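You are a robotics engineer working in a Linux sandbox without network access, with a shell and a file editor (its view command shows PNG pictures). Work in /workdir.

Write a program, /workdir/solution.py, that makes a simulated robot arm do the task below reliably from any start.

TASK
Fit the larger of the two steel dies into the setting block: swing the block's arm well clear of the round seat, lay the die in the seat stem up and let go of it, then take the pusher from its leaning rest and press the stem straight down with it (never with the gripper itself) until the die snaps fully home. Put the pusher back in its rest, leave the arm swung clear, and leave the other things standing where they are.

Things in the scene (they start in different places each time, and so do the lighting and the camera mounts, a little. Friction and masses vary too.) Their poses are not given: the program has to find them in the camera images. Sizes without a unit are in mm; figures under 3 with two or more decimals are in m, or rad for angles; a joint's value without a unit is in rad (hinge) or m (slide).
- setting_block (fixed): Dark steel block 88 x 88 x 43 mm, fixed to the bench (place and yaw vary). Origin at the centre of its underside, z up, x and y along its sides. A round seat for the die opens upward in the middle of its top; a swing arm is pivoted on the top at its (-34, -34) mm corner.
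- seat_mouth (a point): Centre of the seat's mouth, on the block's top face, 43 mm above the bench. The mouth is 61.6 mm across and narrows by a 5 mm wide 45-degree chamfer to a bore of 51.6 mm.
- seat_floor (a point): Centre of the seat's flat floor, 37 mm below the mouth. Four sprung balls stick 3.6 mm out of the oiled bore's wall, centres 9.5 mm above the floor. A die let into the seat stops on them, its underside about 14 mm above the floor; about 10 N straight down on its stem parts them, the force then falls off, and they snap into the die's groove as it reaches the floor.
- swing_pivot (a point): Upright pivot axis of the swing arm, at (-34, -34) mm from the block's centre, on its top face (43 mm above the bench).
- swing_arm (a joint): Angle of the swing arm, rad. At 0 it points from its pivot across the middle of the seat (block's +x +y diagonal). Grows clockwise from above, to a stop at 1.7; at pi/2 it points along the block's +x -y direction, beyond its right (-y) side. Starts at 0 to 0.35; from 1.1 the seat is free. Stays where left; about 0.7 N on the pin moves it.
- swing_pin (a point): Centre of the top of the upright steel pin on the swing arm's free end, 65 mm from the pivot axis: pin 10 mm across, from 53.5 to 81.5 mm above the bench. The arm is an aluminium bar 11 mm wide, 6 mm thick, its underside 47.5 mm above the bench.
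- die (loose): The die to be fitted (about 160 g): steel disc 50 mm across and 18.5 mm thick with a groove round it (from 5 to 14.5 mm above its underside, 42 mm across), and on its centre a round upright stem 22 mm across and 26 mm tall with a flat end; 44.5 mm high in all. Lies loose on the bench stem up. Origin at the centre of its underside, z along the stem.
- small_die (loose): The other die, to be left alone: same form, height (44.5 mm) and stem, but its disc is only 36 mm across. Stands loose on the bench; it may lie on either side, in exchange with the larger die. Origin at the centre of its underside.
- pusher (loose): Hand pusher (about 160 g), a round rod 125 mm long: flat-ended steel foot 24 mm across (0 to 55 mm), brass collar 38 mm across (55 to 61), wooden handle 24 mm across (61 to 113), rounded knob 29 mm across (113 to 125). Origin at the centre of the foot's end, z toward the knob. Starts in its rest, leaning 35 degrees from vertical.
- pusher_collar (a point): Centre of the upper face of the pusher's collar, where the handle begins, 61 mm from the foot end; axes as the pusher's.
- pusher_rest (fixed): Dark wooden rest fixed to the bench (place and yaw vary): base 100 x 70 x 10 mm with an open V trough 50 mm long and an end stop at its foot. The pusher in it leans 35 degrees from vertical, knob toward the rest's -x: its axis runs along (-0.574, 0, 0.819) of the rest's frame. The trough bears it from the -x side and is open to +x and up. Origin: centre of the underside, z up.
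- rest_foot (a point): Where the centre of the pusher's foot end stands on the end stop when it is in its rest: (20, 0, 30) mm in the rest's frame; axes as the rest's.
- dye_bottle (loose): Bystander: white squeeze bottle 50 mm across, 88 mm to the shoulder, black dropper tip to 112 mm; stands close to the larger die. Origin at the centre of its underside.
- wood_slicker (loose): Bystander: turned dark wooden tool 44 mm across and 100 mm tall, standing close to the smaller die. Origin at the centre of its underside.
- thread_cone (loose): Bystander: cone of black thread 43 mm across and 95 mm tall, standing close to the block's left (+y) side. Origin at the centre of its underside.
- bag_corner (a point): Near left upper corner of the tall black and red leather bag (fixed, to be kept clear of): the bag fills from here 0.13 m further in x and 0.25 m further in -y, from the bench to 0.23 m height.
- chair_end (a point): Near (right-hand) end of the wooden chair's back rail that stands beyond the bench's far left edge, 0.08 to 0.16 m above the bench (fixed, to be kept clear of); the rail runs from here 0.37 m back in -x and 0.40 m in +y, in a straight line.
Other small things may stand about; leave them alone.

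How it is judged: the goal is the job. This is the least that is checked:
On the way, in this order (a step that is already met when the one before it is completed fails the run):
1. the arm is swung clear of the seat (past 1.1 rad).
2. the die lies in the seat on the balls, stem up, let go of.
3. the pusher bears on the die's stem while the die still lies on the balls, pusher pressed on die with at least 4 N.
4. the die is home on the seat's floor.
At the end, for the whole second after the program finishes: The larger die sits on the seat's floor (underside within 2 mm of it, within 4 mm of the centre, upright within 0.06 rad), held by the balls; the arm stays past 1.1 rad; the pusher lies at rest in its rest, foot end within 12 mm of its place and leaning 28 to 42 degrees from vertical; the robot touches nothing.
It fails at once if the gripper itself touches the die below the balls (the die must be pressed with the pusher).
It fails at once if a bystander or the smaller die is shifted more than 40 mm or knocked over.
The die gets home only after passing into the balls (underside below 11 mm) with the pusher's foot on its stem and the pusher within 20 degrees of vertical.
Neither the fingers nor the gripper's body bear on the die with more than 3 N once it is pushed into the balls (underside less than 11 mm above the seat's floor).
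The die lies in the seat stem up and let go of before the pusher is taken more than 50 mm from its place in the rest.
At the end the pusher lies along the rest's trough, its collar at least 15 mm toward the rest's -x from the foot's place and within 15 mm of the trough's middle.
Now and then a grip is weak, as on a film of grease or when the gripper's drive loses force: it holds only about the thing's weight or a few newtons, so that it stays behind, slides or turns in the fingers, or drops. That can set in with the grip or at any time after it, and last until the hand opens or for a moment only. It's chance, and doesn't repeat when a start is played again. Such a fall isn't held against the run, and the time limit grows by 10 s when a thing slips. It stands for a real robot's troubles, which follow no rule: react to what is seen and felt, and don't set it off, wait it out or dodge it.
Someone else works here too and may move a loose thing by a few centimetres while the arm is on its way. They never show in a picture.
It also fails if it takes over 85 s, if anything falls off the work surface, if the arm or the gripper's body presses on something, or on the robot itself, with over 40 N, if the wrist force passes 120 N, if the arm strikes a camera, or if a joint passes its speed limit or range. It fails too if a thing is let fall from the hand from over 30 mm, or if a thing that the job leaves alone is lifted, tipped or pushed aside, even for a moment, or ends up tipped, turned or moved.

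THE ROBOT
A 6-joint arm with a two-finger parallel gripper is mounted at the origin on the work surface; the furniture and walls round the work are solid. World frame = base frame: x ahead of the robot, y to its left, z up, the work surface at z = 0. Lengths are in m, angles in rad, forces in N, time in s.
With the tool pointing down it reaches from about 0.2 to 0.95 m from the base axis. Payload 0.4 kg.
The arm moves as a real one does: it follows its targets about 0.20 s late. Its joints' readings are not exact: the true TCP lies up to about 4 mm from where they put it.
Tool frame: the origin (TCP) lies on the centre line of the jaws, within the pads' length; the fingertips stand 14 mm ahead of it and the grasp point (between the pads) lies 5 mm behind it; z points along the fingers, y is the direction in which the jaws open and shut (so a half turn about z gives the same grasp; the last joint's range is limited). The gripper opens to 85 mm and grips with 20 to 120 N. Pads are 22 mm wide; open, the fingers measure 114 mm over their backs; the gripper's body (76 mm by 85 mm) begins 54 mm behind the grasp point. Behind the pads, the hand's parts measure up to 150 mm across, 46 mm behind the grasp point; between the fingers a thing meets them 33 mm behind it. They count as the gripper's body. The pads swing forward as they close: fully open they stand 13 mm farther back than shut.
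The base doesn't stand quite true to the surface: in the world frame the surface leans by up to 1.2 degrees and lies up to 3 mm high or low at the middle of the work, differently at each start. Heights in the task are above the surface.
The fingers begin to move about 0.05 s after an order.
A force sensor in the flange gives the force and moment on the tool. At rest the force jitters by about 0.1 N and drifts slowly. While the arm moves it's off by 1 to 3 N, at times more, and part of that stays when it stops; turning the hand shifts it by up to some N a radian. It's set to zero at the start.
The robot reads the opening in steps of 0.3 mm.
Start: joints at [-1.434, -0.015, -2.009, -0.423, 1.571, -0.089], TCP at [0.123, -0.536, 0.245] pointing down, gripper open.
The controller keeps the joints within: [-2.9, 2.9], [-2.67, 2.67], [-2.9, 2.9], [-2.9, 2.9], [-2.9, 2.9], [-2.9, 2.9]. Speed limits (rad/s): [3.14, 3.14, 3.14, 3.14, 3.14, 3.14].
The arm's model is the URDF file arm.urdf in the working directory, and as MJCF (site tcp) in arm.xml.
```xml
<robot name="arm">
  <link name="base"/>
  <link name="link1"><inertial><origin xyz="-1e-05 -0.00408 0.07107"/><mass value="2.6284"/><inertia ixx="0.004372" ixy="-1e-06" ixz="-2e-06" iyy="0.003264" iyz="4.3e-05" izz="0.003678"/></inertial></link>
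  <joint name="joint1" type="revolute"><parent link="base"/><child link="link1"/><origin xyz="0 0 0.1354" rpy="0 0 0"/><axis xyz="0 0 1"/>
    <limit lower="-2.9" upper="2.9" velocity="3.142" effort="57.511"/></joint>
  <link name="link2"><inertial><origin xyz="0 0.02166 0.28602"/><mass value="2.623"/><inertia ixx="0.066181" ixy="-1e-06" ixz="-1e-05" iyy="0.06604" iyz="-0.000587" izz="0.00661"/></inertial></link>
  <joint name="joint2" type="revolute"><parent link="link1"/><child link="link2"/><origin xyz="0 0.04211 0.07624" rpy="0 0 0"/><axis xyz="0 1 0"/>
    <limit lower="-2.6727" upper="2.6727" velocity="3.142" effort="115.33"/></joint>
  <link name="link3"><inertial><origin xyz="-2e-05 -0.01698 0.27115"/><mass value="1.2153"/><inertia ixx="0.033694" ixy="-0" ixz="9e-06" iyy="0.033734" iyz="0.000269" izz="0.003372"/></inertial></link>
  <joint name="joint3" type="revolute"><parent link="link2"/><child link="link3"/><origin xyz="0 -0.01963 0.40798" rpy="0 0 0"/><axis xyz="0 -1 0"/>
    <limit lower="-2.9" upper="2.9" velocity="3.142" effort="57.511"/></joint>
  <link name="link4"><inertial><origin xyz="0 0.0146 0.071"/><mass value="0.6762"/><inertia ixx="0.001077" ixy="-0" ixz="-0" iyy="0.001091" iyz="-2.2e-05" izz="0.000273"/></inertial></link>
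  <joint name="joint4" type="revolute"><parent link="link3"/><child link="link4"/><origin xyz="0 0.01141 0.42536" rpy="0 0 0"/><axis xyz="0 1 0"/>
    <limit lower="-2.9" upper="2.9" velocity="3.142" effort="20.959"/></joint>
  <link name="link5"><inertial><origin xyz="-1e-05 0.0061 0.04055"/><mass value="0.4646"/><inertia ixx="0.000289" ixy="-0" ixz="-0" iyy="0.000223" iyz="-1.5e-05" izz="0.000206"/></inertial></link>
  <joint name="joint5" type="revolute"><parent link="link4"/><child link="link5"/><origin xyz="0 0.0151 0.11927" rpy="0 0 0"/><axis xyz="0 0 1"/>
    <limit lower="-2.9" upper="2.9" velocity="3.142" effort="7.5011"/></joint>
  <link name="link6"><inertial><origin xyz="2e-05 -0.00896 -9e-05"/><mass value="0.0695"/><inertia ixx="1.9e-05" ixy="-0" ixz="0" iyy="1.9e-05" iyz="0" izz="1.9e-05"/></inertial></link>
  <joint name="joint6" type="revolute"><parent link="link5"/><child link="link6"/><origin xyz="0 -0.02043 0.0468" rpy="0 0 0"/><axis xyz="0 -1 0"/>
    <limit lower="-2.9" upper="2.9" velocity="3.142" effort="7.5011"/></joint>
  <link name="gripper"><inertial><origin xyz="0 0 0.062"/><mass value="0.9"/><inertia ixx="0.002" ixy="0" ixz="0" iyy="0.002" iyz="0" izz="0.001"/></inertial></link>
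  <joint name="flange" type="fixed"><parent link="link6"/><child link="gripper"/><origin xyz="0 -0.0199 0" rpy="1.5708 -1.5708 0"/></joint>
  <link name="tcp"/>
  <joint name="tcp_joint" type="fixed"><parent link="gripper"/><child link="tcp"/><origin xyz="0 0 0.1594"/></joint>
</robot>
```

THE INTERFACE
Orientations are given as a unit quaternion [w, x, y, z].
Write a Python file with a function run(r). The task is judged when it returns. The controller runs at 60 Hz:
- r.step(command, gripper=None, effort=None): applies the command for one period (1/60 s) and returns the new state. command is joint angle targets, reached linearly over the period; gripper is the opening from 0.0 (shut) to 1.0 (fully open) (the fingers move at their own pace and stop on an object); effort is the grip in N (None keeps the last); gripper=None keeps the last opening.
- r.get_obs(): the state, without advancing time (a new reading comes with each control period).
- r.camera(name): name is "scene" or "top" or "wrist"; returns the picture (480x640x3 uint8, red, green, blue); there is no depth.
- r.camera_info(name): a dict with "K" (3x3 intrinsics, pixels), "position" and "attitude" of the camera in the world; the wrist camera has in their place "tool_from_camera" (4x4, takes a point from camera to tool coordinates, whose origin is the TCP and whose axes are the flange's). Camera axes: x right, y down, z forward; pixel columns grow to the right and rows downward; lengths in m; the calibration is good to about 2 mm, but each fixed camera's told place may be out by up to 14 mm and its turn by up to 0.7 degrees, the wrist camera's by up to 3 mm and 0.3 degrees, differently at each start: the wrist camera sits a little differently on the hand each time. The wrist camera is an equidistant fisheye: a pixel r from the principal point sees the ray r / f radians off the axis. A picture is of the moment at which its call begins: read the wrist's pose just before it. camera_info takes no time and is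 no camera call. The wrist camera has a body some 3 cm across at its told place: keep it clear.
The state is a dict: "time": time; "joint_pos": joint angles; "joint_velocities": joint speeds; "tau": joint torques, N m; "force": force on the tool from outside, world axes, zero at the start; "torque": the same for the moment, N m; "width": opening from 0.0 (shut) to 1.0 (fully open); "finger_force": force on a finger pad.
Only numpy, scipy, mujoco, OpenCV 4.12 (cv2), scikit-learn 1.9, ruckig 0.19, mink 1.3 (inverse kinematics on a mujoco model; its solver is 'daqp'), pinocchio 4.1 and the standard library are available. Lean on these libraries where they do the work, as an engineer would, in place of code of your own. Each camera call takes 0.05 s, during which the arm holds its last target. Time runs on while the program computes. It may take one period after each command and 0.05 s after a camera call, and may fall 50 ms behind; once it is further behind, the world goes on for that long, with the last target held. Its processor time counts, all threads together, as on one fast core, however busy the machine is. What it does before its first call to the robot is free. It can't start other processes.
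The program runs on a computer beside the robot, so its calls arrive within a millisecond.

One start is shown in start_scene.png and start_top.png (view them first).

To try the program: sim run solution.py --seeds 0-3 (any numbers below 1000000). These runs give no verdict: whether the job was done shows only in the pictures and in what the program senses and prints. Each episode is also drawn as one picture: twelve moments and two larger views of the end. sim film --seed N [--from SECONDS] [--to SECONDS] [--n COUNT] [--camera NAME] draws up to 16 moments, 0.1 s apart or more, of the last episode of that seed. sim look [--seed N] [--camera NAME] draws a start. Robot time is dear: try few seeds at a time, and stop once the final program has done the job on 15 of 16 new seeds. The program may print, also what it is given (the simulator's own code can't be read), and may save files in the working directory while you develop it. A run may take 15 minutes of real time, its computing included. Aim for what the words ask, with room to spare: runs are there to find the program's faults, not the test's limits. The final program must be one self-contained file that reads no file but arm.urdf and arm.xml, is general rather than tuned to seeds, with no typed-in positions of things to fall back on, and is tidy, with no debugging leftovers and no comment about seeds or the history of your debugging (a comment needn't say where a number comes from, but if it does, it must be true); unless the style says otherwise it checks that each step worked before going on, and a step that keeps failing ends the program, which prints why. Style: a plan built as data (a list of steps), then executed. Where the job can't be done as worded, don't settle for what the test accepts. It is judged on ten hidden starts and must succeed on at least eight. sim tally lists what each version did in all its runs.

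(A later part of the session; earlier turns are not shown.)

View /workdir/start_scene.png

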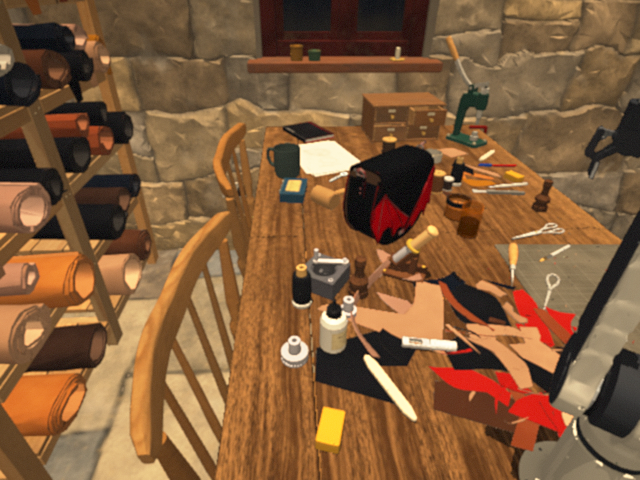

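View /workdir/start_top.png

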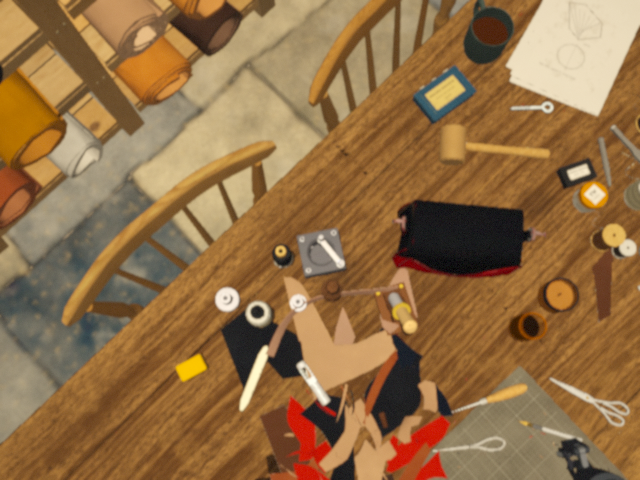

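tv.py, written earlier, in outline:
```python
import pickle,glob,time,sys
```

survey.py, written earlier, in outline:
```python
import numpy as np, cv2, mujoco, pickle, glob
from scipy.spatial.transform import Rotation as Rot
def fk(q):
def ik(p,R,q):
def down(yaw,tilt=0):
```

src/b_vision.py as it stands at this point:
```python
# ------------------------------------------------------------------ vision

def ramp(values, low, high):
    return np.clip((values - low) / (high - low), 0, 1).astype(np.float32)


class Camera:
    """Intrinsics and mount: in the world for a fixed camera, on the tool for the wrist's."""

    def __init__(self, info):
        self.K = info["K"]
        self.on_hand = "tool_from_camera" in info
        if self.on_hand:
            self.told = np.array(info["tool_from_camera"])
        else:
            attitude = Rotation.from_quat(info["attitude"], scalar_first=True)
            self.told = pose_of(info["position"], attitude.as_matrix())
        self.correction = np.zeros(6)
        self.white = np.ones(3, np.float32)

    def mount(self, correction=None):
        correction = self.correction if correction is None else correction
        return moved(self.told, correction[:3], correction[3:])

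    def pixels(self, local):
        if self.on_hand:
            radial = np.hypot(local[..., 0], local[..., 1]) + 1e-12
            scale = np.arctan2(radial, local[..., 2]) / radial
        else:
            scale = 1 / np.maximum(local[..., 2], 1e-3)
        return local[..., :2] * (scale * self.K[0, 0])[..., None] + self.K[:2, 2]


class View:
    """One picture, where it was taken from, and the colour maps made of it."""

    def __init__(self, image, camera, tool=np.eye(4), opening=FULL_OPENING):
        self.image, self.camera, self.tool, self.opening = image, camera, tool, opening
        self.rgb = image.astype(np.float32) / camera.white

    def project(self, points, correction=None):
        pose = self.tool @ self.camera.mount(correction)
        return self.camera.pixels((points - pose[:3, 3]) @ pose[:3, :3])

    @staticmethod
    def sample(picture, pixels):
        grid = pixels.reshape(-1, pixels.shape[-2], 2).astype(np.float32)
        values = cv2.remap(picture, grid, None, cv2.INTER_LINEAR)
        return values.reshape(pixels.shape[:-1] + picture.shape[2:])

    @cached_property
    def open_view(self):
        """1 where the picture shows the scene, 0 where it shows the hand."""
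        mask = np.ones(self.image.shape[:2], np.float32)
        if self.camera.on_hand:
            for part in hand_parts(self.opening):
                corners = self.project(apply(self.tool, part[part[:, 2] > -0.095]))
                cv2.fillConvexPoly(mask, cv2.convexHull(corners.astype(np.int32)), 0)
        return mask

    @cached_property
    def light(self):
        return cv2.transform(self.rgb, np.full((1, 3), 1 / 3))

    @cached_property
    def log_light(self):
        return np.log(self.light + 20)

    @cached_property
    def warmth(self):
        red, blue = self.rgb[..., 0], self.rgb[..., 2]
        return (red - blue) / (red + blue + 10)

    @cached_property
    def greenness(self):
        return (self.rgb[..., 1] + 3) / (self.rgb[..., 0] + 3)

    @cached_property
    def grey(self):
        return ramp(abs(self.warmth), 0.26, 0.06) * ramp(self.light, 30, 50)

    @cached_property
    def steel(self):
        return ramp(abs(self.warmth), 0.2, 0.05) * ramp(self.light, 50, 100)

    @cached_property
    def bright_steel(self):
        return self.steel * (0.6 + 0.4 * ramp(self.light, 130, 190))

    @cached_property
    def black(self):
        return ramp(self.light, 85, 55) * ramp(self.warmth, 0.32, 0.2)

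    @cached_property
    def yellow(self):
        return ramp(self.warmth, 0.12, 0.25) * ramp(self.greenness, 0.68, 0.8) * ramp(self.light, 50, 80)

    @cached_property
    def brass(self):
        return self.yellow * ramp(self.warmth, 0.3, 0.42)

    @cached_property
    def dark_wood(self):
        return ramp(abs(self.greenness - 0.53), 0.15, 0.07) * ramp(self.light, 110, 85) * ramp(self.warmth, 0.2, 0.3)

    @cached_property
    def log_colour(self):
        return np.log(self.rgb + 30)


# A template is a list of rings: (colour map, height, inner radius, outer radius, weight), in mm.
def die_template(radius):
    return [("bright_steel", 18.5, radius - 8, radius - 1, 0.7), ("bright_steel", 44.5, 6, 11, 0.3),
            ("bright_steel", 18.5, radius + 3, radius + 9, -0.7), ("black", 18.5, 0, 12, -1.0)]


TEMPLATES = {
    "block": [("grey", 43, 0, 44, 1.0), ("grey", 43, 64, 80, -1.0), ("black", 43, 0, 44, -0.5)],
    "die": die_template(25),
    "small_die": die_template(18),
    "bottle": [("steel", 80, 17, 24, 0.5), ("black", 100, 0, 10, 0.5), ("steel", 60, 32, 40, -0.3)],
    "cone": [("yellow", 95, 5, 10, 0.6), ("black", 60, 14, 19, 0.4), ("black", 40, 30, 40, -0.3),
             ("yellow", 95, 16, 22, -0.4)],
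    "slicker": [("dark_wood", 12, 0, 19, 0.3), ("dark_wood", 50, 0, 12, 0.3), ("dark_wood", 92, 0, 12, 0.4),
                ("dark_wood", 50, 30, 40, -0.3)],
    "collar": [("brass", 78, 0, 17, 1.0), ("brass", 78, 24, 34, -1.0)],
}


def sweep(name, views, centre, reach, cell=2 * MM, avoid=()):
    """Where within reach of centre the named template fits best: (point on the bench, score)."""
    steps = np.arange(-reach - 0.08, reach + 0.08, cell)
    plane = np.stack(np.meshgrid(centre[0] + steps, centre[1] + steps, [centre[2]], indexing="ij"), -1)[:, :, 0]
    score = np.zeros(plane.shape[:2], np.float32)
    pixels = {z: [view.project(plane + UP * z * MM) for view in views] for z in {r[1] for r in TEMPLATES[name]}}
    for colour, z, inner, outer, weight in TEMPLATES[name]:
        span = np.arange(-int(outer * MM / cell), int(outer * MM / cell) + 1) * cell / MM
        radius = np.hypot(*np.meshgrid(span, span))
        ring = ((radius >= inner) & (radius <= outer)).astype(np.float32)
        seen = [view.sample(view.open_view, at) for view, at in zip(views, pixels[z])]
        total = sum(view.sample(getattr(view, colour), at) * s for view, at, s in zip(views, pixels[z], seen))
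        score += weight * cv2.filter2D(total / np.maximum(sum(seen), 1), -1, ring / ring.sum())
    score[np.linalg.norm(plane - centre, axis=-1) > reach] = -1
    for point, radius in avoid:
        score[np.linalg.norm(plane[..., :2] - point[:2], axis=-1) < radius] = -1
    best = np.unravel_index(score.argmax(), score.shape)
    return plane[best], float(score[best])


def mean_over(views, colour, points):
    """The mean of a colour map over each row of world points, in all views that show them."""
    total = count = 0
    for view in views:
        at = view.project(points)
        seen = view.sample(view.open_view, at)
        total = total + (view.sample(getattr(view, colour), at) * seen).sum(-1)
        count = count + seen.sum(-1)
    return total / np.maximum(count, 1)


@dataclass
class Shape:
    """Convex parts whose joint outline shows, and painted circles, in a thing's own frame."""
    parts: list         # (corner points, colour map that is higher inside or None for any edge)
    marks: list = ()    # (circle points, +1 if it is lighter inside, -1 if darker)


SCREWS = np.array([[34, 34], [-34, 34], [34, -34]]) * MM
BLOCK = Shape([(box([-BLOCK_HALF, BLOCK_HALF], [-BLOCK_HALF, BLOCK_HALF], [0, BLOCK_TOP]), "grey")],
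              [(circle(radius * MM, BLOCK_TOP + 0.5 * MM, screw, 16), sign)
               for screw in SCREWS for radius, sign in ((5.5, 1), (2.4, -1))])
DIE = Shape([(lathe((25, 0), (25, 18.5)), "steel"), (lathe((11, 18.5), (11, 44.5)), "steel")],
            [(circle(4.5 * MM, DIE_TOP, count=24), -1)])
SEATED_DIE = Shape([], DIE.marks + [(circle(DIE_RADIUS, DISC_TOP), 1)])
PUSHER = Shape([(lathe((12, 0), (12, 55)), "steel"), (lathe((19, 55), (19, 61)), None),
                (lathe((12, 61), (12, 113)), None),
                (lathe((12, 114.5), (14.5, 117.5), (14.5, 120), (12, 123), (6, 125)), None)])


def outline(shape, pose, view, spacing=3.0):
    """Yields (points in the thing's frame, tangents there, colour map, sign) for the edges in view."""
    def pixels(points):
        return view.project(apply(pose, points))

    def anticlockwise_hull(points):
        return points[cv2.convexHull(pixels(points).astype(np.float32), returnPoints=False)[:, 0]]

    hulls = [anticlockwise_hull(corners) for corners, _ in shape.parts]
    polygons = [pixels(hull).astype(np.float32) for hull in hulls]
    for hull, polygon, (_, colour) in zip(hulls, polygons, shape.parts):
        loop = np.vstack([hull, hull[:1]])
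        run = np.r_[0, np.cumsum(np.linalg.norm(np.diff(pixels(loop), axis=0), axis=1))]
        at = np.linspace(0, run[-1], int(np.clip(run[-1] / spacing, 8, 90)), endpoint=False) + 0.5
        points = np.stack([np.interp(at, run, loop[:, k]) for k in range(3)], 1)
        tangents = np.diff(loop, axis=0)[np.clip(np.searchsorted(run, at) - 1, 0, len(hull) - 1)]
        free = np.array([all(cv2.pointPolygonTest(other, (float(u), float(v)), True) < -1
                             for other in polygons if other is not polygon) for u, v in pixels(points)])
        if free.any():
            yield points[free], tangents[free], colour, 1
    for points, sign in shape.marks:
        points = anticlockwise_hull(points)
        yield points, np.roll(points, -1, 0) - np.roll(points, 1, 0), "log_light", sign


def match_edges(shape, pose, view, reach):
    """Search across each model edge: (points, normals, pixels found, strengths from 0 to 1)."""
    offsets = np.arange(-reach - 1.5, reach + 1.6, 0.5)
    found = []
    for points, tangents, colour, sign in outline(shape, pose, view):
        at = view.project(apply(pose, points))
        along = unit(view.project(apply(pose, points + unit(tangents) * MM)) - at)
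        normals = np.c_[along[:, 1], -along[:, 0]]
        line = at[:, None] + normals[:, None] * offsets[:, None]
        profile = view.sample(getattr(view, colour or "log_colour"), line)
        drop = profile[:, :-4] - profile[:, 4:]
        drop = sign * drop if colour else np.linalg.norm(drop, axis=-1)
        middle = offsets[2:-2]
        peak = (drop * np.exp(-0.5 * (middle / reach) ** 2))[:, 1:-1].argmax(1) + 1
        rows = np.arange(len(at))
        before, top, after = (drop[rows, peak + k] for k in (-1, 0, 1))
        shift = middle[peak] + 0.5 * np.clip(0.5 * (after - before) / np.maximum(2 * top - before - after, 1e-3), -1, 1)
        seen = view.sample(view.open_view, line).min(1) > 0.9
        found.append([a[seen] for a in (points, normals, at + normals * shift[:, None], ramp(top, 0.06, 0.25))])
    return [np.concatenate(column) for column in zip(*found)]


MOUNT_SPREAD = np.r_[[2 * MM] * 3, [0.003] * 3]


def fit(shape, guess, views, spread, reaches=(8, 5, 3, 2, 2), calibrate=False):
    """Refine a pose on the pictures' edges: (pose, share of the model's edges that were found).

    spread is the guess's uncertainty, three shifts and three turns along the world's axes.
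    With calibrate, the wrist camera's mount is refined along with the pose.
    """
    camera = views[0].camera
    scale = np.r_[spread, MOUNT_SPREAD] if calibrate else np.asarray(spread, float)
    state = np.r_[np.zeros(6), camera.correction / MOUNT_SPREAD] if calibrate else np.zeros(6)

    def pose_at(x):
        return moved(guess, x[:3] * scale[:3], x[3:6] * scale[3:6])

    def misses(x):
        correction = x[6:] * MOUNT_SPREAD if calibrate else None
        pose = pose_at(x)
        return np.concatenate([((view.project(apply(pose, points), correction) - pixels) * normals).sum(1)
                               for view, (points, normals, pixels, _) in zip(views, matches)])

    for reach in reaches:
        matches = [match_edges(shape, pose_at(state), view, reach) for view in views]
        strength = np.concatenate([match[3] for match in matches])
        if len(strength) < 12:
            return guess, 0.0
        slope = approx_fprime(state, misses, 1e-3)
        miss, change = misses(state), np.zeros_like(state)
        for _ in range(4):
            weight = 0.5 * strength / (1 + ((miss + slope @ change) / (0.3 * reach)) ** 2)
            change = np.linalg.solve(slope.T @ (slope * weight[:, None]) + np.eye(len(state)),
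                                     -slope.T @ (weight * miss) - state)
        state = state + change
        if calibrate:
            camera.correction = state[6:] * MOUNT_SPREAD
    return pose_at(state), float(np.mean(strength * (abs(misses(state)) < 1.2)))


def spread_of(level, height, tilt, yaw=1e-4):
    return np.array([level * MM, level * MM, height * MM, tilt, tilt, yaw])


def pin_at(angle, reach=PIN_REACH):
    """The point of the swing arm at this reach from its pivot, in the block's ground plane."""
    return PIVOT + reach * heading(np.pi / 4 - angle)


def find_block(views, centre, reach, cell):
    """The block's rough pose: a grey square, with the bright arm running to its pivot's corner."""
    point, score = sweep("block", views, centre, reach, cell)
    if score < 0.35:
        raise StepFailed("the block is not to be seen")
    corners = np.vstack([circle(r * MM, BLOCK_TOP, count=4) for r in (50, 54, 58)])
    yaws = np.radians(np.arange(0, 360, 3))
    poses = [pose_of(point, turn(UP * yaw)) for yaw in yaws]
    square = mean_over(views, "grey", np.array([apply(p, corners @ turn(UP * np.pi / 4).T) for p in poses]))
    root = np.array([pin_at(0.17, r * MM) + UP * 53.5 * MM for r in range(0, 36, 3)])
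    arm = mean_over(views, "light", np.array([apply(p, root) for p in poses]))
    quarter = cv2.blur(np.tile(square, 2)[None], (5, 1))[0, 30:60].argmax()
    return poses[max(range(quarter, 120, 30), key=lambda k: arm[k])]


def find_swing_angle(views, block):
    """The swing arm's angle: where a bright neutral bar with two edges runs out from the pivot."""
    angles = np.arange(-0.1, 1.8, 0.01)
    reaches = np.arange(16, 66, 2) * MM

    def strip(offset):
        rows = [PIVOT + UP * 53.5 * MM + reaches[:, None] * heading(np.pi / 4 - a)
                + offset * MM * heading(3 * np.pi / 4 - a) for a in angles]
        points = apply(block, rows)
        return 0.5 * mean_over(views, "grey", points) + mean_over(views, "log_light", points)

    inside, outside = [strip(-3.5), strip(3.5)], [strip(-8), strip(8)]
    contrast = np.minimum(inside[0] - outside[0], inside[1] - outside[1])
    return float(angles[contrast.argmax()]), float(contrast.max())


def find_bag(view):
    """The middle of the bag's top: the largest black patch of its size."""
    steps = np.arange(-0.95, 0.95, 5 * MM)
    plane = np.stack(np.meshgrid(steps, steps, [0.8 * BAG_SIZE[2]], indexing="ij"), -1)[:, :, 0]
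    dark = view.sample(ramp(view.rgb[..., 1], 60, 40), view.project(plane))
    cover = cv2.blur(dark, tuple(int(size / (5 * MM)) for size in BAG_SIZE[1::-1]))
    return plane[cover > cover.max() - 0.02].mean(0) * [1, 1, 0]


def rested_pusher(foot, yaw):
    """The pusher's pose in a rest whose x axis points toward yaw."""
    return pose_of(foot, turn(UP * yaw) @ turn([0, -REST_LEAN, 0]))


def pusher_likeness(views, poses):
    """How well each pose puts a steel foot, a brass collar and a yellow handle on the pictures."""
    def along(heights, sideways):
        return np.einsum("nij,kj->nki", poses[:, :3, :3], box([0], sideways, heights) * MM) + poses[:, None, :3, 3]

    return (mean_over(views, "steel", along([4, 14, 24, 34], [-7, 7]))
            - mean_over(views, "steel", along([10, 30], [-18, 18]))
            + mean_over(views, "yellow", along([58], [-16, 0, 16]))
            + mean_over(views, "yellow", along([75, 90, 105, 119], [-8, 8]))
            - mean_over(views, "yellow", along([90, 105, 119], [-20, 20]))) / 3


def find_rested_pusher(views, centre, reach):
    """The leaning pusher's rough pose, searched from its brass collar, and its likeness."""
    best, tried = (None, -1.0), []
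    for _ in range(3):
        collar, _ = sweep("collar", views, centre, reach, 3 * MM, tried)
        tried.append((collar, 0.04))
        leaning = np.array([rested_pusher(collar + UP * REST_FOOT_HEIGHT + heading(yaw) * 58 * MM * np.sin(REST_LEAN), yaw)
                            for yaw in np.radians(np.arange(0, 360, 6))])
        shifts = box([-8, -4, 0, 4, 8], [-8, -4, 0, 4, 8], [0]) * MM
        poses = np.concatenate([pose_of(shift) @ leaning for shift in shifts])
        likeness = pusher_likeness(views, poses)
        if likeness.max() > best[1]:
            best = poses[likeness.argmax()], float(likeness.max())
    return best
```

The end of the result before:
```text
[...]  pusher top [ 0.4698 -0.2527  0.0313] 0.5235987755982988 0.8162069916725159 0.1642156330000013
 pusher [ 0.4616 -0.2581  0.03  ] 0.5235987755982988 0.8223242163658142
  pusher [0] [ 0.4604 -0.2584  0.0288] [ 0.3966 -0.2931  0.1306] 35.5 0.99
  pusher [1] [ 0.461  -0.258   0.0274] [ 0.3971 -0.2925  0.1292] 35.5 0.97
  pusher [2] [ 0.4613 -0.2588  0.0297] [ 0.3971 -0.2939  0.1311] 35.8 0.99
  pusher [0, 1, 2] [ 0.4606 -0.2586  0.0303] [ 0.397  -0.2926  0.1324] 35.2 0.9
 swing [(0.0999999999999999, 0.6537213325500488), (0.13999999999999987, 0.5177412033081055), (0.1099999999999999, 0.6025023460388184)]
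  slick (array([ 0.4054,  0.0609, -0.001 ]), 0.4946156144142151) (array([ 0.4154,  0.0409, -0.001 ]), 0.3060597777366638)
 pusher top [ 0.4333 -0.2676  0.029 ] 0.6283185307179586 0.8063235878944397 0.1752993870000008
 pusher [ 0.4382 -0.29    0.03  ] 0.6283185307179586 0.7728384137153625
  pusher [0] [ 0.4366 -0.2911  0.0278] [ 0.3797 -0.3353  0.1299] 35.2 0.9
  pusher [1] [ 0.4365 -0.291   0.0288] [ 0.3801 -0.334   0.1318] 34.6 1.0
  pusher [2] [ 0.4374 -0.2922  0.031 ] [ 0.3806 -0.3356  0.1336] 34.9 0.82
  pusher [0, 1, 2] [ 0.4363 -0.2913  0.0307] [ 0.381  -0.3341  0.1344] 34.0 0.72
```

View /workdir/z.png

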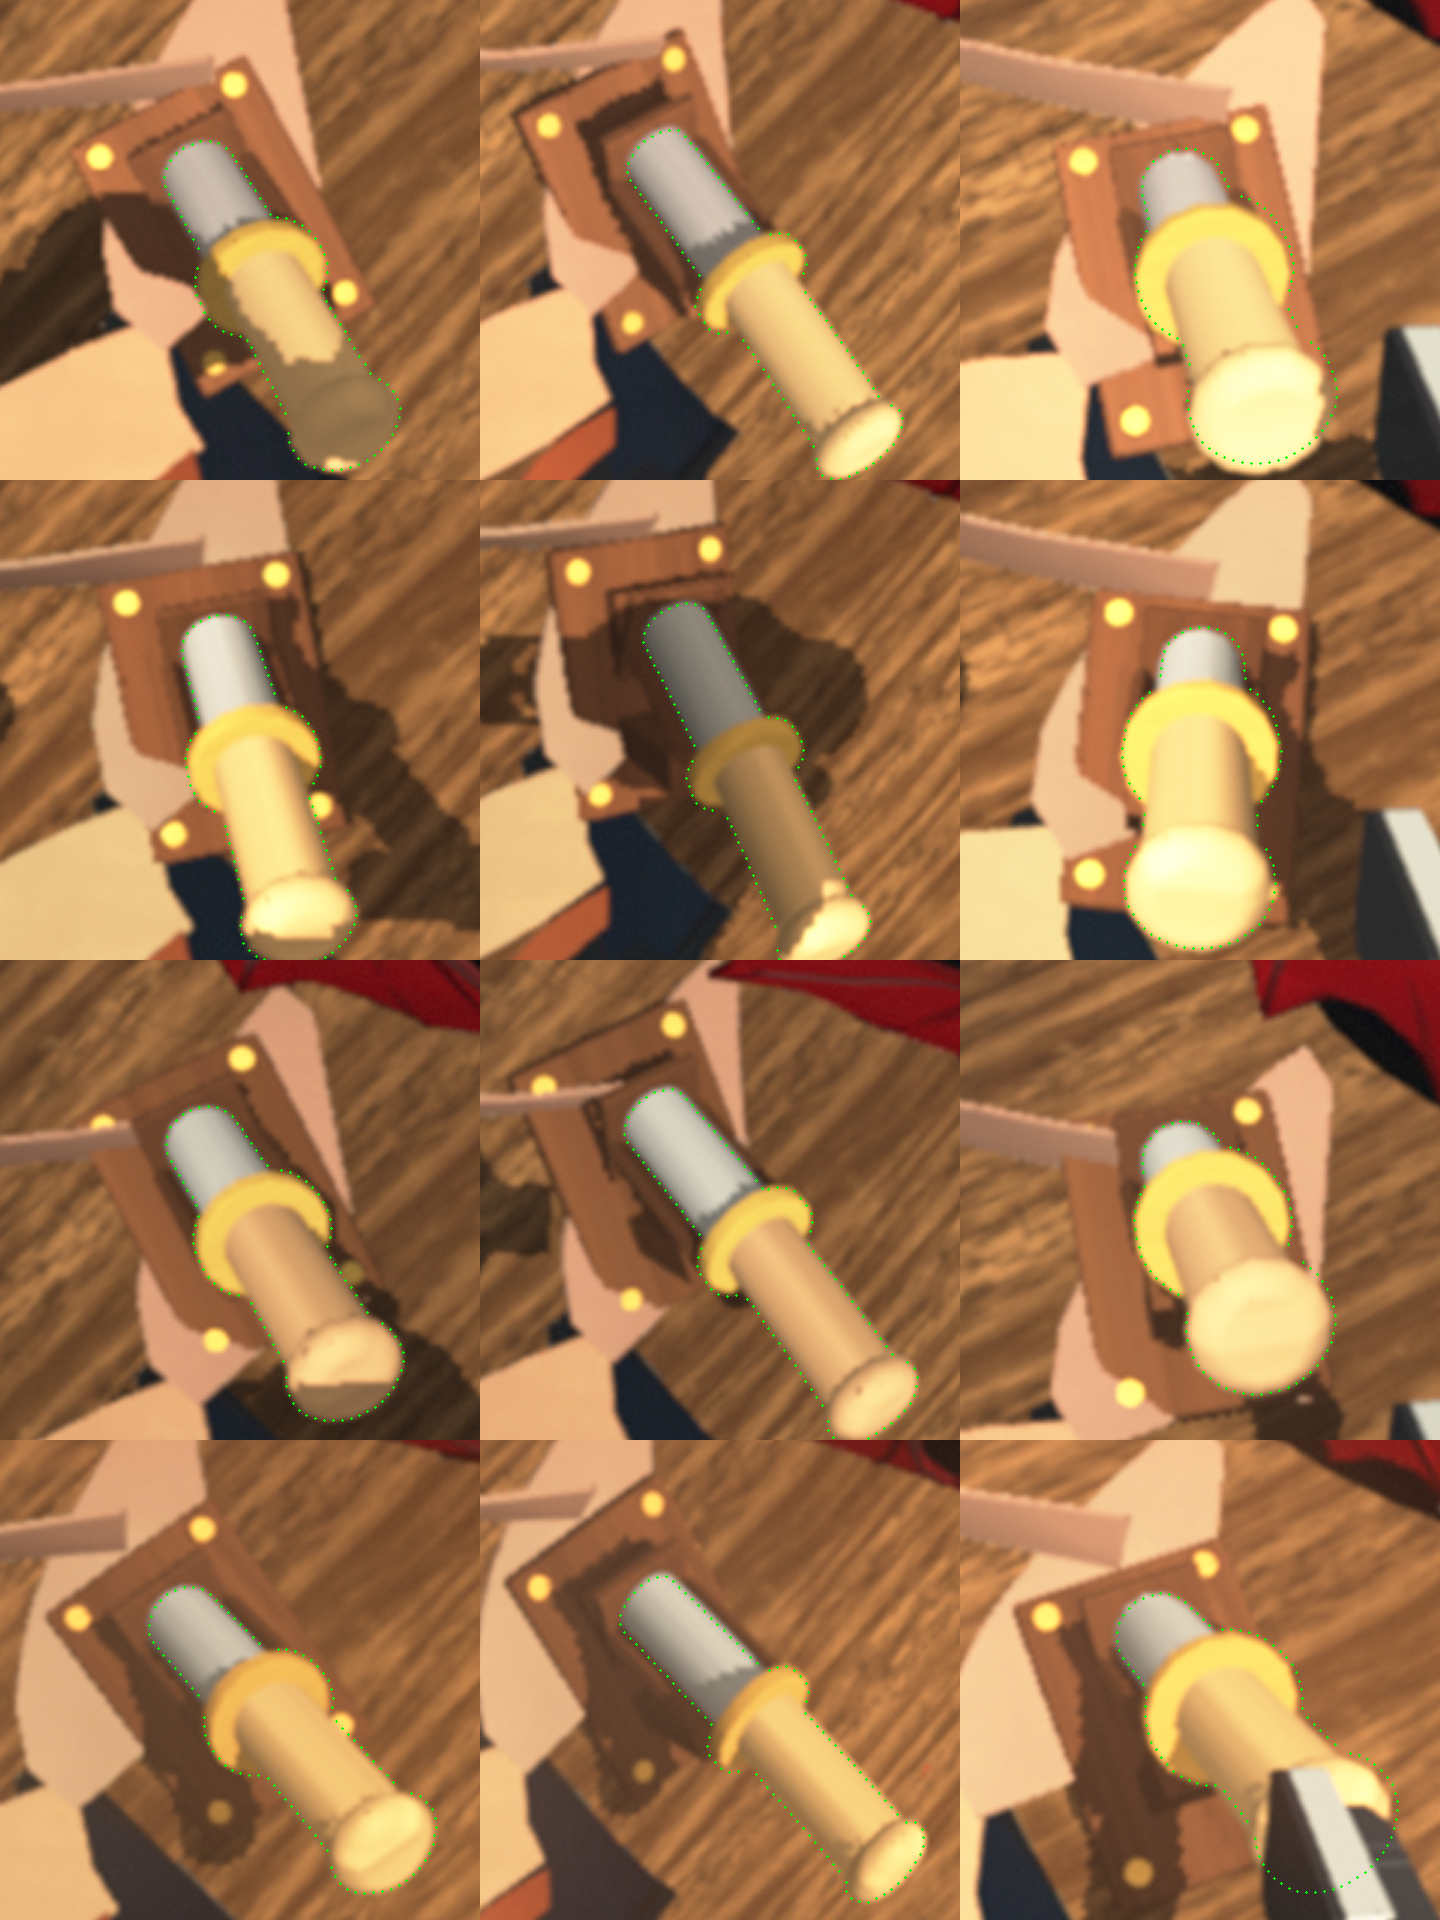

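```bash
cd /workdir; cat > src/c_robot.py <<'E'
# ------------------------------------------------------------------- robot

class Robot:
    """Straight-line tool motion, guarded motion, the gripper and the cameras."""

    MAX_JOINT_STEP = 2.4 * PERIOD
    COLLISION_FORCE = 30.0

    def __init__(self, link):
        self.link = link
        model = mujoco.MjModel.from_xml_path("arm.xml")
        self.commanded, self.measured = mink.Configuration(model), mink.Configuration(model)
        self.task = mink.FrameTask("tcp", "site", position_cost=1.0, orientation_cost=0.3)
        self.limits = [mink.ConfigurationLimit(model)]
        self.cameras = {name: Camera(link.camera_info(name)) for name in ("top", "wrist")}
        self.state = link.get_obs()
        self.joints = np.array(self.state["joint_pos"])
        self.target = self.tool()
        self.jaws, self.effort = 1.0, 40.0

    def tool(self):
        self.measured.update(self.state["joint_pos"])
        return self.measured.get_transform_frame_to_world("tcp", "site").as_matrix()

    @property
    def opening(self):
        return self.state["width"] * FULL_OPENING

    def solve(self, pose, joints, iterations):
        self.commanded.update(joints)
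        self.task.set_target(mink.SE3.from_matrix(pose))
        for _ in range(iterations):
            velocity = mink.solve_ik(self.commanded, [self.task], 1.0, "daqp", 1e-6, limits=self.limits)
            self.commanded.integrate_inplace(velocity, 1.0)
        return self.commanded.q

    def send(self, pose):
        change = self.solve(pose, self.joints, 2) - self.joints
        self.joints = self.joints + change * min(1.0, self.MAX_JOINT_STEP / (abs(change).max() + 1e-12))
        self.target = pose
        self.hold()

    def hold(self):
        self.state = self.link.step(self.joints, self.jaws, self.effort)

    def wait(self, seconds):
        """Hold still; returns the mean force over the time."""
        forces = []
        for _ in range(round(seconds / PERIOD)):
            self.hold()
            forces.append(self.state["force"])
        return np.mean(forces, axis=0)

    def settle(self, tolerance=1.0 * MM):
        for _ in range(50):
            if (np.linalg.norm(self.tool()[:3, 3] - self.target[:3, 3]) < tolerance
                    and abs(self.state["joint_velocities"]).max() < 0.05):
                return
            self.hold()

    def move(self, *poses, speed=0.4, overlap=0.3, watch=None):
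        """Go through the poses in straight lines with rounded corners; watch is called each period."""
        start = previous = self.target
        legs, begin, end = [], 0.0, 0.0
        for pose in poses:
            shift, rotation = pose[:3, 3] - previous[:3, 3], turn_between(previous, pose)
            length, angle = np.linalg.norm(shift), np.linalg.norm(rotation)
            duration = max(1.6 * length / speed, np.sqrt(6 * length / (4 * speed)), angle / 1.1, np.sqrt(0.7 * angle), 0.1)
            if legs:
                begin = end - overlap * min(duration, legs[-1][1])
            legs.append((begin, duration, shift, rotation))
            previous, end = pose, begin + duration
        for time in np.arange(PERIOD, end + PERIOD, PERIOD):
            pose = start
            for begin, duration, shift, rotation in legs:
                share = 0.5 - 0.5 * np.cos(np.pi * np.clip((time - begin) / duration, 0, 1))
                pose = moved(pose, shift * share, rotation * share)
            self.send(pose)
            if watch:
                watch()

    def feel(self, goal, speed, limit, give=0.0, zero=None):
        """Move straight to goal until the force against the motion passes limit.

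        With give (m/s per N) the hand yields to forces across the motion.
        Returns whether it was stopped by the force.
        """
        zero = self.wait(0.1) if zero is None else zero
        start, shift = self.target, goal - self.target[:3, 3]
        length, direction = np.linalg.norm(shift), unit(shift)
        aside, force = np.zeros(3), np.zeros(3)
        for time in np.arange(PERIOD, length / speed + 0.35, PERIOD):
            force += 0.5 * (self.state["force"] - zero - force)
            if -force @ direction > limit:
                self.send(moved(self.target, direction * ((self.tool() - self.target)[:3, 3] @ direction)))
                return True
            across = force - direction * (force @ direction)
            aside += give * PERIOD * unit(across) * np.clip(np.linalg.norm(across) - 2.0, 0, 8)
            self.send(moved(start, direction * min(length, speed * time) + aside))
        return False

    def set_jaws(self, opening, effort=40.0):
        self.jaws, self.effort = float(np.clip(opening / FULL_OPENING, 0, 1)), effort

    def wait_for_jaws(self):
        """Wait until the fingers have stopped; returns the opening."""
        readings = []
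        while len(readings) < 14 or (np.ptp(readings[-7:]) > 0.4 * MM and len(readings) < 120):
            self.hold()
            readings.append(self.opening)
        return self.opening

    def look(self, name="wrist"):
        self.state = self.link.get_obs()
        tool = self.tool() if name == "wrist" else np.eye(4)
        return View(self.link.camera(name), self.cameras[name], tool, self.opening)


E
cat > src/d_task.py <<'E'
# -------------------------------------------------------------------- work

# Columns that stand for a thing when keeping clear of it: (radius, height) in mm.
COLUMNS = {
    "bottle": [(25, 92), (15, 112)],
    "cone": [(22, 50), (18, 95)],
    "slicker": [(22, 100)],
    "small_die": [(18, 19), (11, 45)],
}
ABOVE_ALL = 0.155      # TCP height at which the fingertips pass over everything loose
PUSHER_GRIP = 88.5 * MM  # TCP above the foot's end: the knob lies between the pads and the palm


class Work:
    """The robot, what is known about the scene, and the steps of the job."""

    def __init__(self, robot):
        self.robot = robot
        self.block = self.die = self.rest = self.pusher = self.bag = None
        self.bystanders = {}
        self.block_views = []
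        self.swing = 0.0
        self.grip = None
        self.yaw = 0.0
        self.die_home = False

    # ---- keeping clear

    def columns(self):
        """Everything that stands on the bench, as rows of x, y, radius, height."""
        rows = [(*point[:2], radius * MM, height * MM)
                for name, point in self.bystanders.items() for radius, height in COLUMNS[name]]
        rows.append((*apply(self.block, pin_at(self.swing))[:2], 6 * MM, PIN_TOP))
        return np.array(rows)

    def clearance(self, points, columns):
        sideways = np.linalg.norm(points[:, None, :2] - columns[:, :2], axis=-1) - columns[:, 2]
        to_columns = np.maximum(sideways, points[:, 2:] - self.block[2, 3] - columns[:, 3]).min()
        to_bag = (abs(points - self.bag) - BAG_SIZE * [0.5, 0.5, 1]).max(1).min()
        return min(to_columns, to_bag)

    def roomiest_yaw(self, places, opening, preferred, columns=None):
        """The yaw near the preferred one that leaves the hand room at all these TCP places."""
        columns = self.columns() if columns is None else columns
        hand = hand_cloud(opening, self.robot.cameras["wrist"].told[:3, 3])
        yaws = np.radians(np.arange(-135, 21, 5))
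        room = np.array([min(self.clearance(apply(hand_down(place, yaw), hand), columns) for place in places)
                         for yaw in yaws])
        best = np.argmax(np.minimum(room, 20 * MM) - 2 * MM * abs(yaws - preferred))
        log("room", room[best], np.degrees(yaws[best]))
        if room[best] < 0:
            raise StepFailed("there is no room for the hand")
        return yaws[best]

    def rise(self, height):
        """The present target, raised to at least this height."""
        return moved(self.robot.target, UP * max(0.0, height - self.robot.target[2, 3]))

    def look_at(self, point, yaw, height=ABOVE_ALL, stand_off=0.04):
        place = point * [1, 1, 0] - heading(yaw) * stand_off + UP * height
        self.robot.move(self.rise(ABOVE_ALL), hand_down(place, yaw))
        self.robot.settle(1.5 * MM)
        return self.robot.look()

    # ---- measuring

    def measure_block(self, view):
        """Add a view of the block; all of them together also calibrate the wrist camera."""
        self.block_views = self.block_views[-2:] + [view]
        self.block, share = fit(BLOCK, pose_of(self.block[:3, 3], turn(UP * bearing(self.block[:3, 0]))),
                                self.block_views, spread_of(8, 3, 0.01, 0.08), (6, 3, 2, 2), calibrate=True)
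        self.swing, contrast = find_swing_angle([view], self.block)
        log("block", self.block[:3, 3], self.block[:3, 2], share, self.swing, contrast, view.camera.correction)
        if share < 0.5 or contrast < 0.15:
            raise StepFailed("the block and its arm cannot be measured")

    def measure_die(self, view, reach):
        """Find the die standing on the bench within reach of where it was last seen."""
        others = [(self.bystanders[name], 0.035) for name in ("small_die", "bottle")]
        point, score = sweep("die", [view], self.die[:3, 3], reach, avoid=others)
        die, share = fit(DIE, pose_of(point, self.block[:3, :3]), [view], spread_of(6, 2, 0.01))
        log("die", die[:3, 3], score, share)
        if score < 0.4 or share < 0.45:
            raise StepFailed("the die is not to be seen standing on the bench")
        self.die = die

    def measure_seated_die(self, view):
        """How high the die's underside lies in the seat, above the block's underside."""
        self.block, _ = fit(BLOCK, self.block, [view], spread_of(3, 2, 0.002, 0.01), (4, 2, 2))
        fits = [fit(SEATED_DIE, self.block @ pose_of(UP * height), [view], spread_of(1, 4, 0.01), (4, 3, 2))
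                for height in (ON_BALLS, SEAT_FLOOR)]
        die, share = max(fits, key=lambda result: result[1])
        place = apply(np.linalg.inv(self.block), die[:3, 3])
        log("seated", place, [f[1] for f in fits])
        if share < 0.5 or np.linalg.norm(place[:2]) > 3 * MM:
            raise StepFailed("the die is not to be seen in the seat")
        return place[2]

    def measure_held_die(self, view):
        in_hand = View(view.image, view.camera, opening=view.opening)
        grip, share = fit(DIE, self.grip, [in_hand], np.array([4 * MM, 2 * MM, 3 * MM, 0.01, 0.04, 1e-4]), (12, 8, 5, 3, 2))
        log("held die", self.grip[:3, 3], grip[:3, 3], grip[:3, 2], share)
        self.grip = grip

    def measure_held_pusher(self):
        view = self.robot.look()
        in_hand = View(view.image, view.camera, opening=view.opening)
        grip, share = fit(PUSHER, self.grip, [in_hand], np.array([4 * MM, 3 * MM, 3 * MM, 0.01, 0.05, 1e-4]), (12, 8, 5, 3, 2))
        log("held pusher", self.grip[:3, 3], grip[:3, 3], grip[:3, 2], share)
        self.grip = grip

    # ---- holding

    def holding(self, width):
        return abs(self.robot.opening - width) < 6 * MM

    def tool_for(self, position, axis, like):
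        """The tool pose nearest in attitude to like that puts the held thing at position, along axis."""
        rotation = turn(swing_onto(like[:3, :3] @ self.grip[:3, 2], axis)) @ like[:3, :3]
        return pose_of(position - rotation @ self.grip[:3, 3], rotation)

    # ---- steps

    def survey(self):
        robot = self.robot
        top = robot.look("top")
        self.block = find_block([top], np.zeros(3), 0.9, 5 * MM)
        centre = self.block[:3, 3]
        face = apply(self.block, circle(38 * MM, BLOCK_TOP))
        colour = np.median(top.sample(top.rgb, top.project(face)), axis=0)
        top.camera.white = top.camera.white * colour / colour.mean()
        top = View(top.image, top.camera)
        seen = {}
        for name, near, reach in (("bottle", "block", 0.3), ("die", "bottle", 0.13), ("small_die", "block", 0.33),
                                  ("cone", "block", 0.14), ("slicker", "small_die", 0.11)):
            taken = [(centre, 0.055)] + [(point, 0.035) for point in seen.values()]
            seen[name], score = sweep(name, [top], seen.get(near, centre), reach, 3 * MM, taken)
            log(name, seen[name], score)
            if score < 0.2:
                raise StepFailed(f"the {name} is not to be seen")
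        pusher, likeness = find_rested_pusher([top], centre, 0.33)
        if likeness < 0.45:
            raise StepFailed("the pusher is not to be seen in its rest")
        bag = find_bag(top)

        view = self.look_at(centre, -0.1, BAG_SIZE[2] + 0.03, 0.1)
        self.block_views = []
        self.block = find_block([view], centre, 0.045, 2 * MM)
        self.measure_block(view)
        shift = self.block[:3, 3] - centre
        self.die = pose_of(seen.pop("die") + shift)
        self.bystanders = {name: point + shift for name, point in seen.items()}
        self.bag = bag + shift
        self.pusher = moved(pusher, shift)
        self.rest, share = fit(PUSHER, self.pusher, [view], spread_of(8, 2, 0.015, 0.15), (10, 8, 5, 3, 2))
        log("rest", self.rest[:3, 3], self.pusher[:3, 3], share, "bag", self.bag)

    def swing_arm_clear(self):
        robot = self.robot
        self.measure_block(self.look_at(self.block[:3, 3], -np.pi / 2))
        height = UP * 77 * MM
        angles = np.linspace(self.swing - 0.45, 1.25, 9)
        places = [apply(self.block, pin_at(angle) + height) for angle in angles]
        yaw = self.roomiest_yaw(places[::4], 0.0, -np.pi / 2, self.columns()[:-1])
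        robot.set_jaws(0.0, 20.0)
        robot.move(hand_down(places[0] * [1, 1, 0] + UP * (ABOVE_ALL - 0.02), yaw), hand_down(places[0] + UP * 0.025, yaw))
        robot.settle(2 * MM)
        if robot.feel(places[0], 0.06, 8.0):
            raise StepFailed("the fingers met something on the way down to the pin")
        robot.move(*(hand_down(place, yaw) for place in places[1:]), speed=0.2, overlap=0.5)
        robot.settle(1.5 * MM)
        robot.move(hand_down(apply(self.block, pin_at(1.18) + height), yaw), self.rise(ABOVE_ALL - 0.02))
        robot.set_jaws(55 * MM)
        self.measure_block(self.look_at(self.block[:3, 3], yaw))
        if self.swing < 1.3:
            raise StepFailed(f"the arm stands at only {self.swing:.2f} rad")

    def pick_die(self):
        robot, opening = self.robot, 50 * MM
        robot.set_jaws(opening)
        grasp = UP * (DISC_TOP + 20 * MM)
        yaw = self.roomiest_yaw([self.die[:3, 3] + grasp], opening, -np.pi / 2)
        self.measure_die(self.look_at(self.die[:3, 3], yaw), 0.07)
        for _ in range(3):
            place = self.die[:3, 3] + grasp
            yaw = self.roomiest_yaw([place], opening, yaw)
            robot.move(hand_down(place * [1, 1, 0] + UP * robot.target[2, 3], yaw), hand_down(place + UP * 0.035, yaw))
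            robot.settle()
            self.measure_die(robot.look(), 0.05)
            if np.linalg.norm(self.die[:3, 3] + grasp - place) < 6 * MM:
                break
        else:
            raise StepFailed("the die does not stay put")
        place = self.die[:3, 3] + grasp
        robot.move(hand_down(place + UP * 0.03, yaw))
        if robot.feel(place, 0.05, 6.0):
            raise StepFailed("the fingers met something on the way down to the die")
        robot.set_jaws(0.0, 60.0)
        log("width", robot.wait_for_jaws())
        if not self.holding(STEM_WIDTH):
            raise StepFailed("the fingers did not close on the die's stem")
        self.grip = np.linalg.inv(robot.tool()) @ self.die
        self.yaw = yaw

    def lay_die(self):
        robot, axis = self.robot, self.block[:3, 2]
        over = apply(self.block, UP * (BLOCK_TOP + 15 * MM))
        yaw = self.roomiest_yaw([apply(self.block, UP * (ON_BALLS + DISC_TOP + 20 * MM))], 40 * MM, self.yaw)
        hover = self.tool_for(over, axis, hand_down(over, yaw))
        height = 0.13 + 0.04
        robot.move(self.rise(height), moved(hover, UP * (height - hover[2, 3])), hover, overlap=0.2)
        robot.settle()
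        view = robot.look()
        self.measure_held_die(view)
        block, share = fit(BLOCK, self.block, [view], spread_of(3, 1.5, 0.002, 0.01), (5, 3, 2, 2))
        log("block under die", block[:3, 3] - self.block[:3, 3], share)
        robot.move(self.tool_for(apply(block, UP * (BLOCK_TOP + 3 * MM)), axis, hover), speed=0.15)
        robot.settle()
        goal = self.tool_for(apply(block, UP * (ON_BALLS + 0.5 * MM)), axis, hover)[:3, 3]
        stopped = robot.feel(goal, 0.02, 5.0, give=1.5 * MM)
        log("laid", stopped, robot.tool()[:3, 3] - goal)
        robot.set_jaws(40 * MM)
        robot.wait_for_jaws()
        robot.move(self.rise(0.12))
        robot.set_jaws(55 * MM)
        log(self.measure_seated_die(self.look_at(self.block[:3, 3], yaw, 0.14, 0.0)))

    def take_pusher(self):
        robot = self.robot
        robot.set_jaws(55 * MM)

        def grasp(back):
            axis = self.rest[:3, 2]
            return hand_down(apply(self.rest, UP * (PUSHER_GRIP + back)), bearing(-axis), angle_between(axis, UP))

        hover = grasp(0.065)
        robot.move(self.rise(0.2), moved(hover, UP * 0.05), hover)
        robot.settle()
        pusher, share = fit(PUSHER, self.rest, [robot.look()], spread_of(5, 2, 0.015, 0.05))
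        log("pusher", pusher[:3, 3] - self.rest[:3, 3], share)
        self.rest = pusher
        robot.move(grasp(0.055), grasp(0.006), speed=0.15)
        robot.settle()
        stopped = robot.feel(grasp(-0.008)[:3, 3], 0.01, 4.0)
        log("palm", stopped, apply(np.linalg.inv(self.rest), robot.tool()[:3, 3]))
        robot.move(grasp(0.0))
        robot.settle()
        robot.set_jaws(0.0, 80.0)
        log("width", robot.wait_for_jaws())
        self.grip = np.linalg.inv(robot.tool()) @ self.rest
        self.rest_tool = robot.target
        self.measure_held_pusher()
        robot.move(moved(robot.target, UP * 0.03), speed=0.15)

    def press_die(self):
        robot, axis = self.robot, self.block[:3, 2]
        stem = apply(self.block, UP * (ON_BALLS + DIE_TOP))
        like = hand_down(stem, 0.0)
        hover = self.tool_for(stem + axis * 0.025, axis, like)
        height = 0.22
        robot.move(hand_down(self.rise(height)[:3, 3], 0.0), moved(hover, UP * (height - hover[2, 3])), hover, overlap=0.25)
        robot.settle()
        self.measure_held_pusher()
        robot.move(self.tool_for(stem + axis * 0.005, axis, like), speed=0.15)
        robot.settle()
        goal = self.tool_for(stem - axis * 0.02, axis, like)[:3, 3]
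        stopped = robot.feel(goal, 0.015, 24.0)
        log("pressed", stopped, apply(np.linalg.inv(self.block), (robot.tool() @ self.grip)[:3, 3]))
        robot.move(moved(robot.target, axis * 0.05))
        robot.settle(2 * MM)
        self.measure_held_pusher()

    def return_pusher(self):
        robot = self.robot
        above = moved(self.rest_tool, UP * 0.02)
        robot.move(self.rise(0.22), hand_down(above[:3, 3] * [1, 1, 0] + UP * 0.22, 0.0), above, overlap=0.25)
        robot.settle()
        self.measure_held_pusher()
        stopped = robot.feel(self.rest_tool[:3, 3] - UP * 3 * MM, 0.02, 4.0)
        log("rested", stopped, robot.tool()[:3, 3] - self.rest_tool[:3, 3])
        robot.set_jaws(55 * MM)
        robot.wait_for_jaws()
        robot.move(robot.target @ pose_of(-UP * 0.07), speed=0.2)
        robot.settle()
        pusher, share = fit(PUSHER, self.rest, [robot.look()], spread_of(5, 2, 0.015, 0.05))
        log("pusher", pusher[:3, 3] - self.rest[:3, 3], share)
        robot.move(self.rise(0.22))
        log(self.measure_seated_die(self.look_at(self.block[:3, 3], 0.0, 0.16, 0.0)))


def hand_cloud(opening, camera):
    """Points all over the gripper and the wrist camera's body, in the tool frame."""
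    parts = hand_parts(opening) + [camera + box([-0.016, 0.016], [-0.016, 0.016], [-0.016, 0.016])]
    between = [share * part[:, None] + (1 - share) * part for part in parts for share in (0.5, 0.75)]
    return np.unique(np.vstack([points.reshape(-1, 3) for points in between]).round(3), axis=0)


def run(r):
    work = Work(Robot(r))
    for step in (work.survey, work.swing_arm_clear, work.pick_die, work.lay_die, work.take_pusher, work.press_die, work.return_pusher):
        log("==", step.__name__)
        step()
E
cat > src/z_dev.py <<'E'


import pickle, os, traceback
np.set_printoptions(precision=4, suppress=True, linewidth=200)
_REC = dict(obs=[], pics=[], log=[], fits=[])
_T = [0.0]
def log(*a):
    s = "%5.1f " % _T[0] + " ".join(("%.4f" % x if isinstance(x, (float, np.floating)) else str(x)) for x in a)
    _REC["log"].append(s); print(s)
class _Link:
    def __init__(s, r): s.r = r
    def step(s, q, g=None, e=None):
        o = s.r.step(q, g, e); _T[0] = o["time"]; _REC["obs"].append((np.array(q), g, o)); return o
    def get_obs(s): return s.r.get_obs()
    def camera_info(s, n): return s.r.camera_info(n)
    def camera(s, n):
        o = s.r.get_obs(); im = s.r.camera(n); _REC["pics"].append((n, o, im)); return im
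_fit = fit
def fit(shape, guess, views, *a, **k):
    res = _fit(shape, guess, views, *a, **k)
    v = views[-1]
    _REC["fits"].append((_T[0], [n for n in ("BLOCK", "DIE", "SEATED_DIE", "PUSHER") if globals()[n] is shape][0], guess, res, v.image, v.tool, v.opening, v.camera.correction.copy(), a))
    return res
_run = run
def run(r):
    try: _run(_Link(r))
    except Exception: print(traceback.format_exc())
    _REC["info"] = {n: r.camera_info(n) for n in ("top", "wrist", "scene")}
    tag = "%06d" % int(_REC["info"]["top"]["position"][0] * 1e6); print("tag", tag)
    os.makedirs("rec", exist_ok=True); pickle.dump(_REC, open(f"rec/{tag}.pkl", "wb"))
E
cat > show.py <<'E'
import pickle,sys
from tv import *
R=pickle.load(open(f'rec/{sys.argv[1]}.pkl','rb'));cam=Camera(R['info']['wrist']);ims=[]
t0,t1=(float(sys.argv[2]),float(sys.argv[3])) if len(sys.argv)>2 else (0,999)
for t,n,g,(p,q),im,tool,op,cor,a in R['fits']:
    if not t0<=t<=t1: continue
    cam.correction=cor;v=View(im,cam,tool,op);v.image=(im*(0.6+0.4*v.open_view[...,None])).astype(np.uint8)
    i=draw(v,globals()[n],p,2,100);cv2.putText(i,f'{t:.1f} {n} {q:.2f}',(5,20),0,.6,(0,255,255),2);ims.append(i)
while len(ims)%5: ims.append(ims[0]*0)
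cv2.imwrite('z.png',np.vstack([np.hstack(ims[i:i+5]) for i in range(0,len(ims),5)]))
E
cat > trace.py <<'E'
import pickle,sys,numpy as np
from survey import fk
np.set_printoptions(precision=1,suppress=True,linewidth=200,floatmode='fixed')
R=pickle.load(open(f'rec/{sys.argv[1]}.pkl','rb'));t0,t1,k=float(sys.argv[2]),float(sys.argv[3]),int(sys.argv[4])
for q,g,o in [x for x in R['obs'] if t0<=x[2]['time']<=t1][::k]:
    a=fk(o['joint_pos'])[:3,3]*1e3;print('%.2f'%o['time'],a,'cmd-',fk(q)[:3,3]*1e3-a,'F',o['force'],'w %.1f ff %.1f'%(o['width']*85,o['finger_force']))
E
mv trace.py tr.py
cat > mk.sh <<'E'
cat src/a_head.py src/b_vision.py src/c_robot.py src/d_task.py src/z_dev.py > dev.py
E
sh mk.sh; sim run dev.py --seeds 0
```

```text
seed 0: ran (22.94 s, 0.07 s of it while the program computed)
  peaks (forces smoothed over 0.04 s; joint_speed as a share of its limit): {'wrist_N': 61.67, 'joint_speed': 0.69}
  printed:
      0.0 == survey
      0.0 bottle [0.48  0.021 0.   ] 0.9404
      0.0 die [0.474 0.111 0.   ] 0.9883
      0.0 small_die [ 0.456 -0.051  0.   ] 0.9484
      0.0 cone [ 0.592 -0.029  0.   ] 0.8103
      0.0 slicker [ 0.482 -0.121  0.   ] 0.3022
      2.7 block [ 0.5657 -0.1139  0.0018] [ 0.0013 -0.0002  1.    ] 0.9892 0.2700 0.5250 [ 0.      0.      0.0008 -0.      0.0001  0.    ]
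      2.7 rest [ 0.4608 -0.2588  0.0312] [ 0.4615 -0.2513  0.0318] 0.9898 bag [ 0.5443 -0.3735  0.0018]
      2.7 == swing_arm_clear
      4.4 block [ 0.5666 -0.1134  0.0025] [ 0.003  -0.0013  1.    ] 0.9668 0.2900 0.6923 [ 0.0008 -0.0004  0.0003  0.0005  0.0006 -0.    ]
      4.4 room 0.0041 -35.0000
     10.5 block [ 0.5668 -0.1134  0.0027] [ 0.001  -0.0017  1.    ] 0.9385 1.4200 1.2619 [ 0.0007 -0.0006  0.0001 -0.0002  0.0011  0.0004]
     10.5 == pick_die
     10.5 room 0.0272 -90.0000
     12.0 die [0.4644 0.108  0.0011] 0.4873 1.0000
     12.0 room 0.0231 -90.0000
     13.4 die [0.4637 0.1091 0.0021] 0.7200 1.0000
     14.9 width 0.0197
     14.9 == lay_die
     14.9 room 0.0175 -125.0000
     17.5 held die [0.     0.0005 0.0389] [-0.004   0.0035  0.0385] [-0.0002 -0.0014 -1.    ] 0.1667
     17.5 block under die [-0.0003  0.0006  0.0005] 0.8349
     19.8 laid False [ 0.     -0.      0.0002]
     21.6 seated [-0.0001 -0.0002  0.0036] [0.09335406869649887, 0.12097112089395523]
    Traceback (most recent call last):
      File "/workdir/dev.py", line 919, in run
        try: _run(_Link(r))
             ~~~~^^^^^^^^^^
      File "/workdir/dev.py", line 893, in run
        step()
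        ~~~~^^
      File "/workdir/dev.py", line 817, in lay_die
        log(self.measure_seated_die(self.look_at(self.block[:3, 3], yaw, 0.14, 0.0)))
            ~~~~~~~~~~~~~~~~~~~~~~~^^^^^^^^^^^^^^^^^^^^^^^^^^^^^^^^^^^^^^^^^^^^^^^^^
      File "/workdir/dev.py", line 687, in measure_seated_die
        raise StepFailed("the die is not to be seen in the seat")
    program.StepFailed: the die is not to be seen in the seat
    
    tag 333787
seed 0 drawn, picture: /workdir/pics/film_6_0.png
1 run
```

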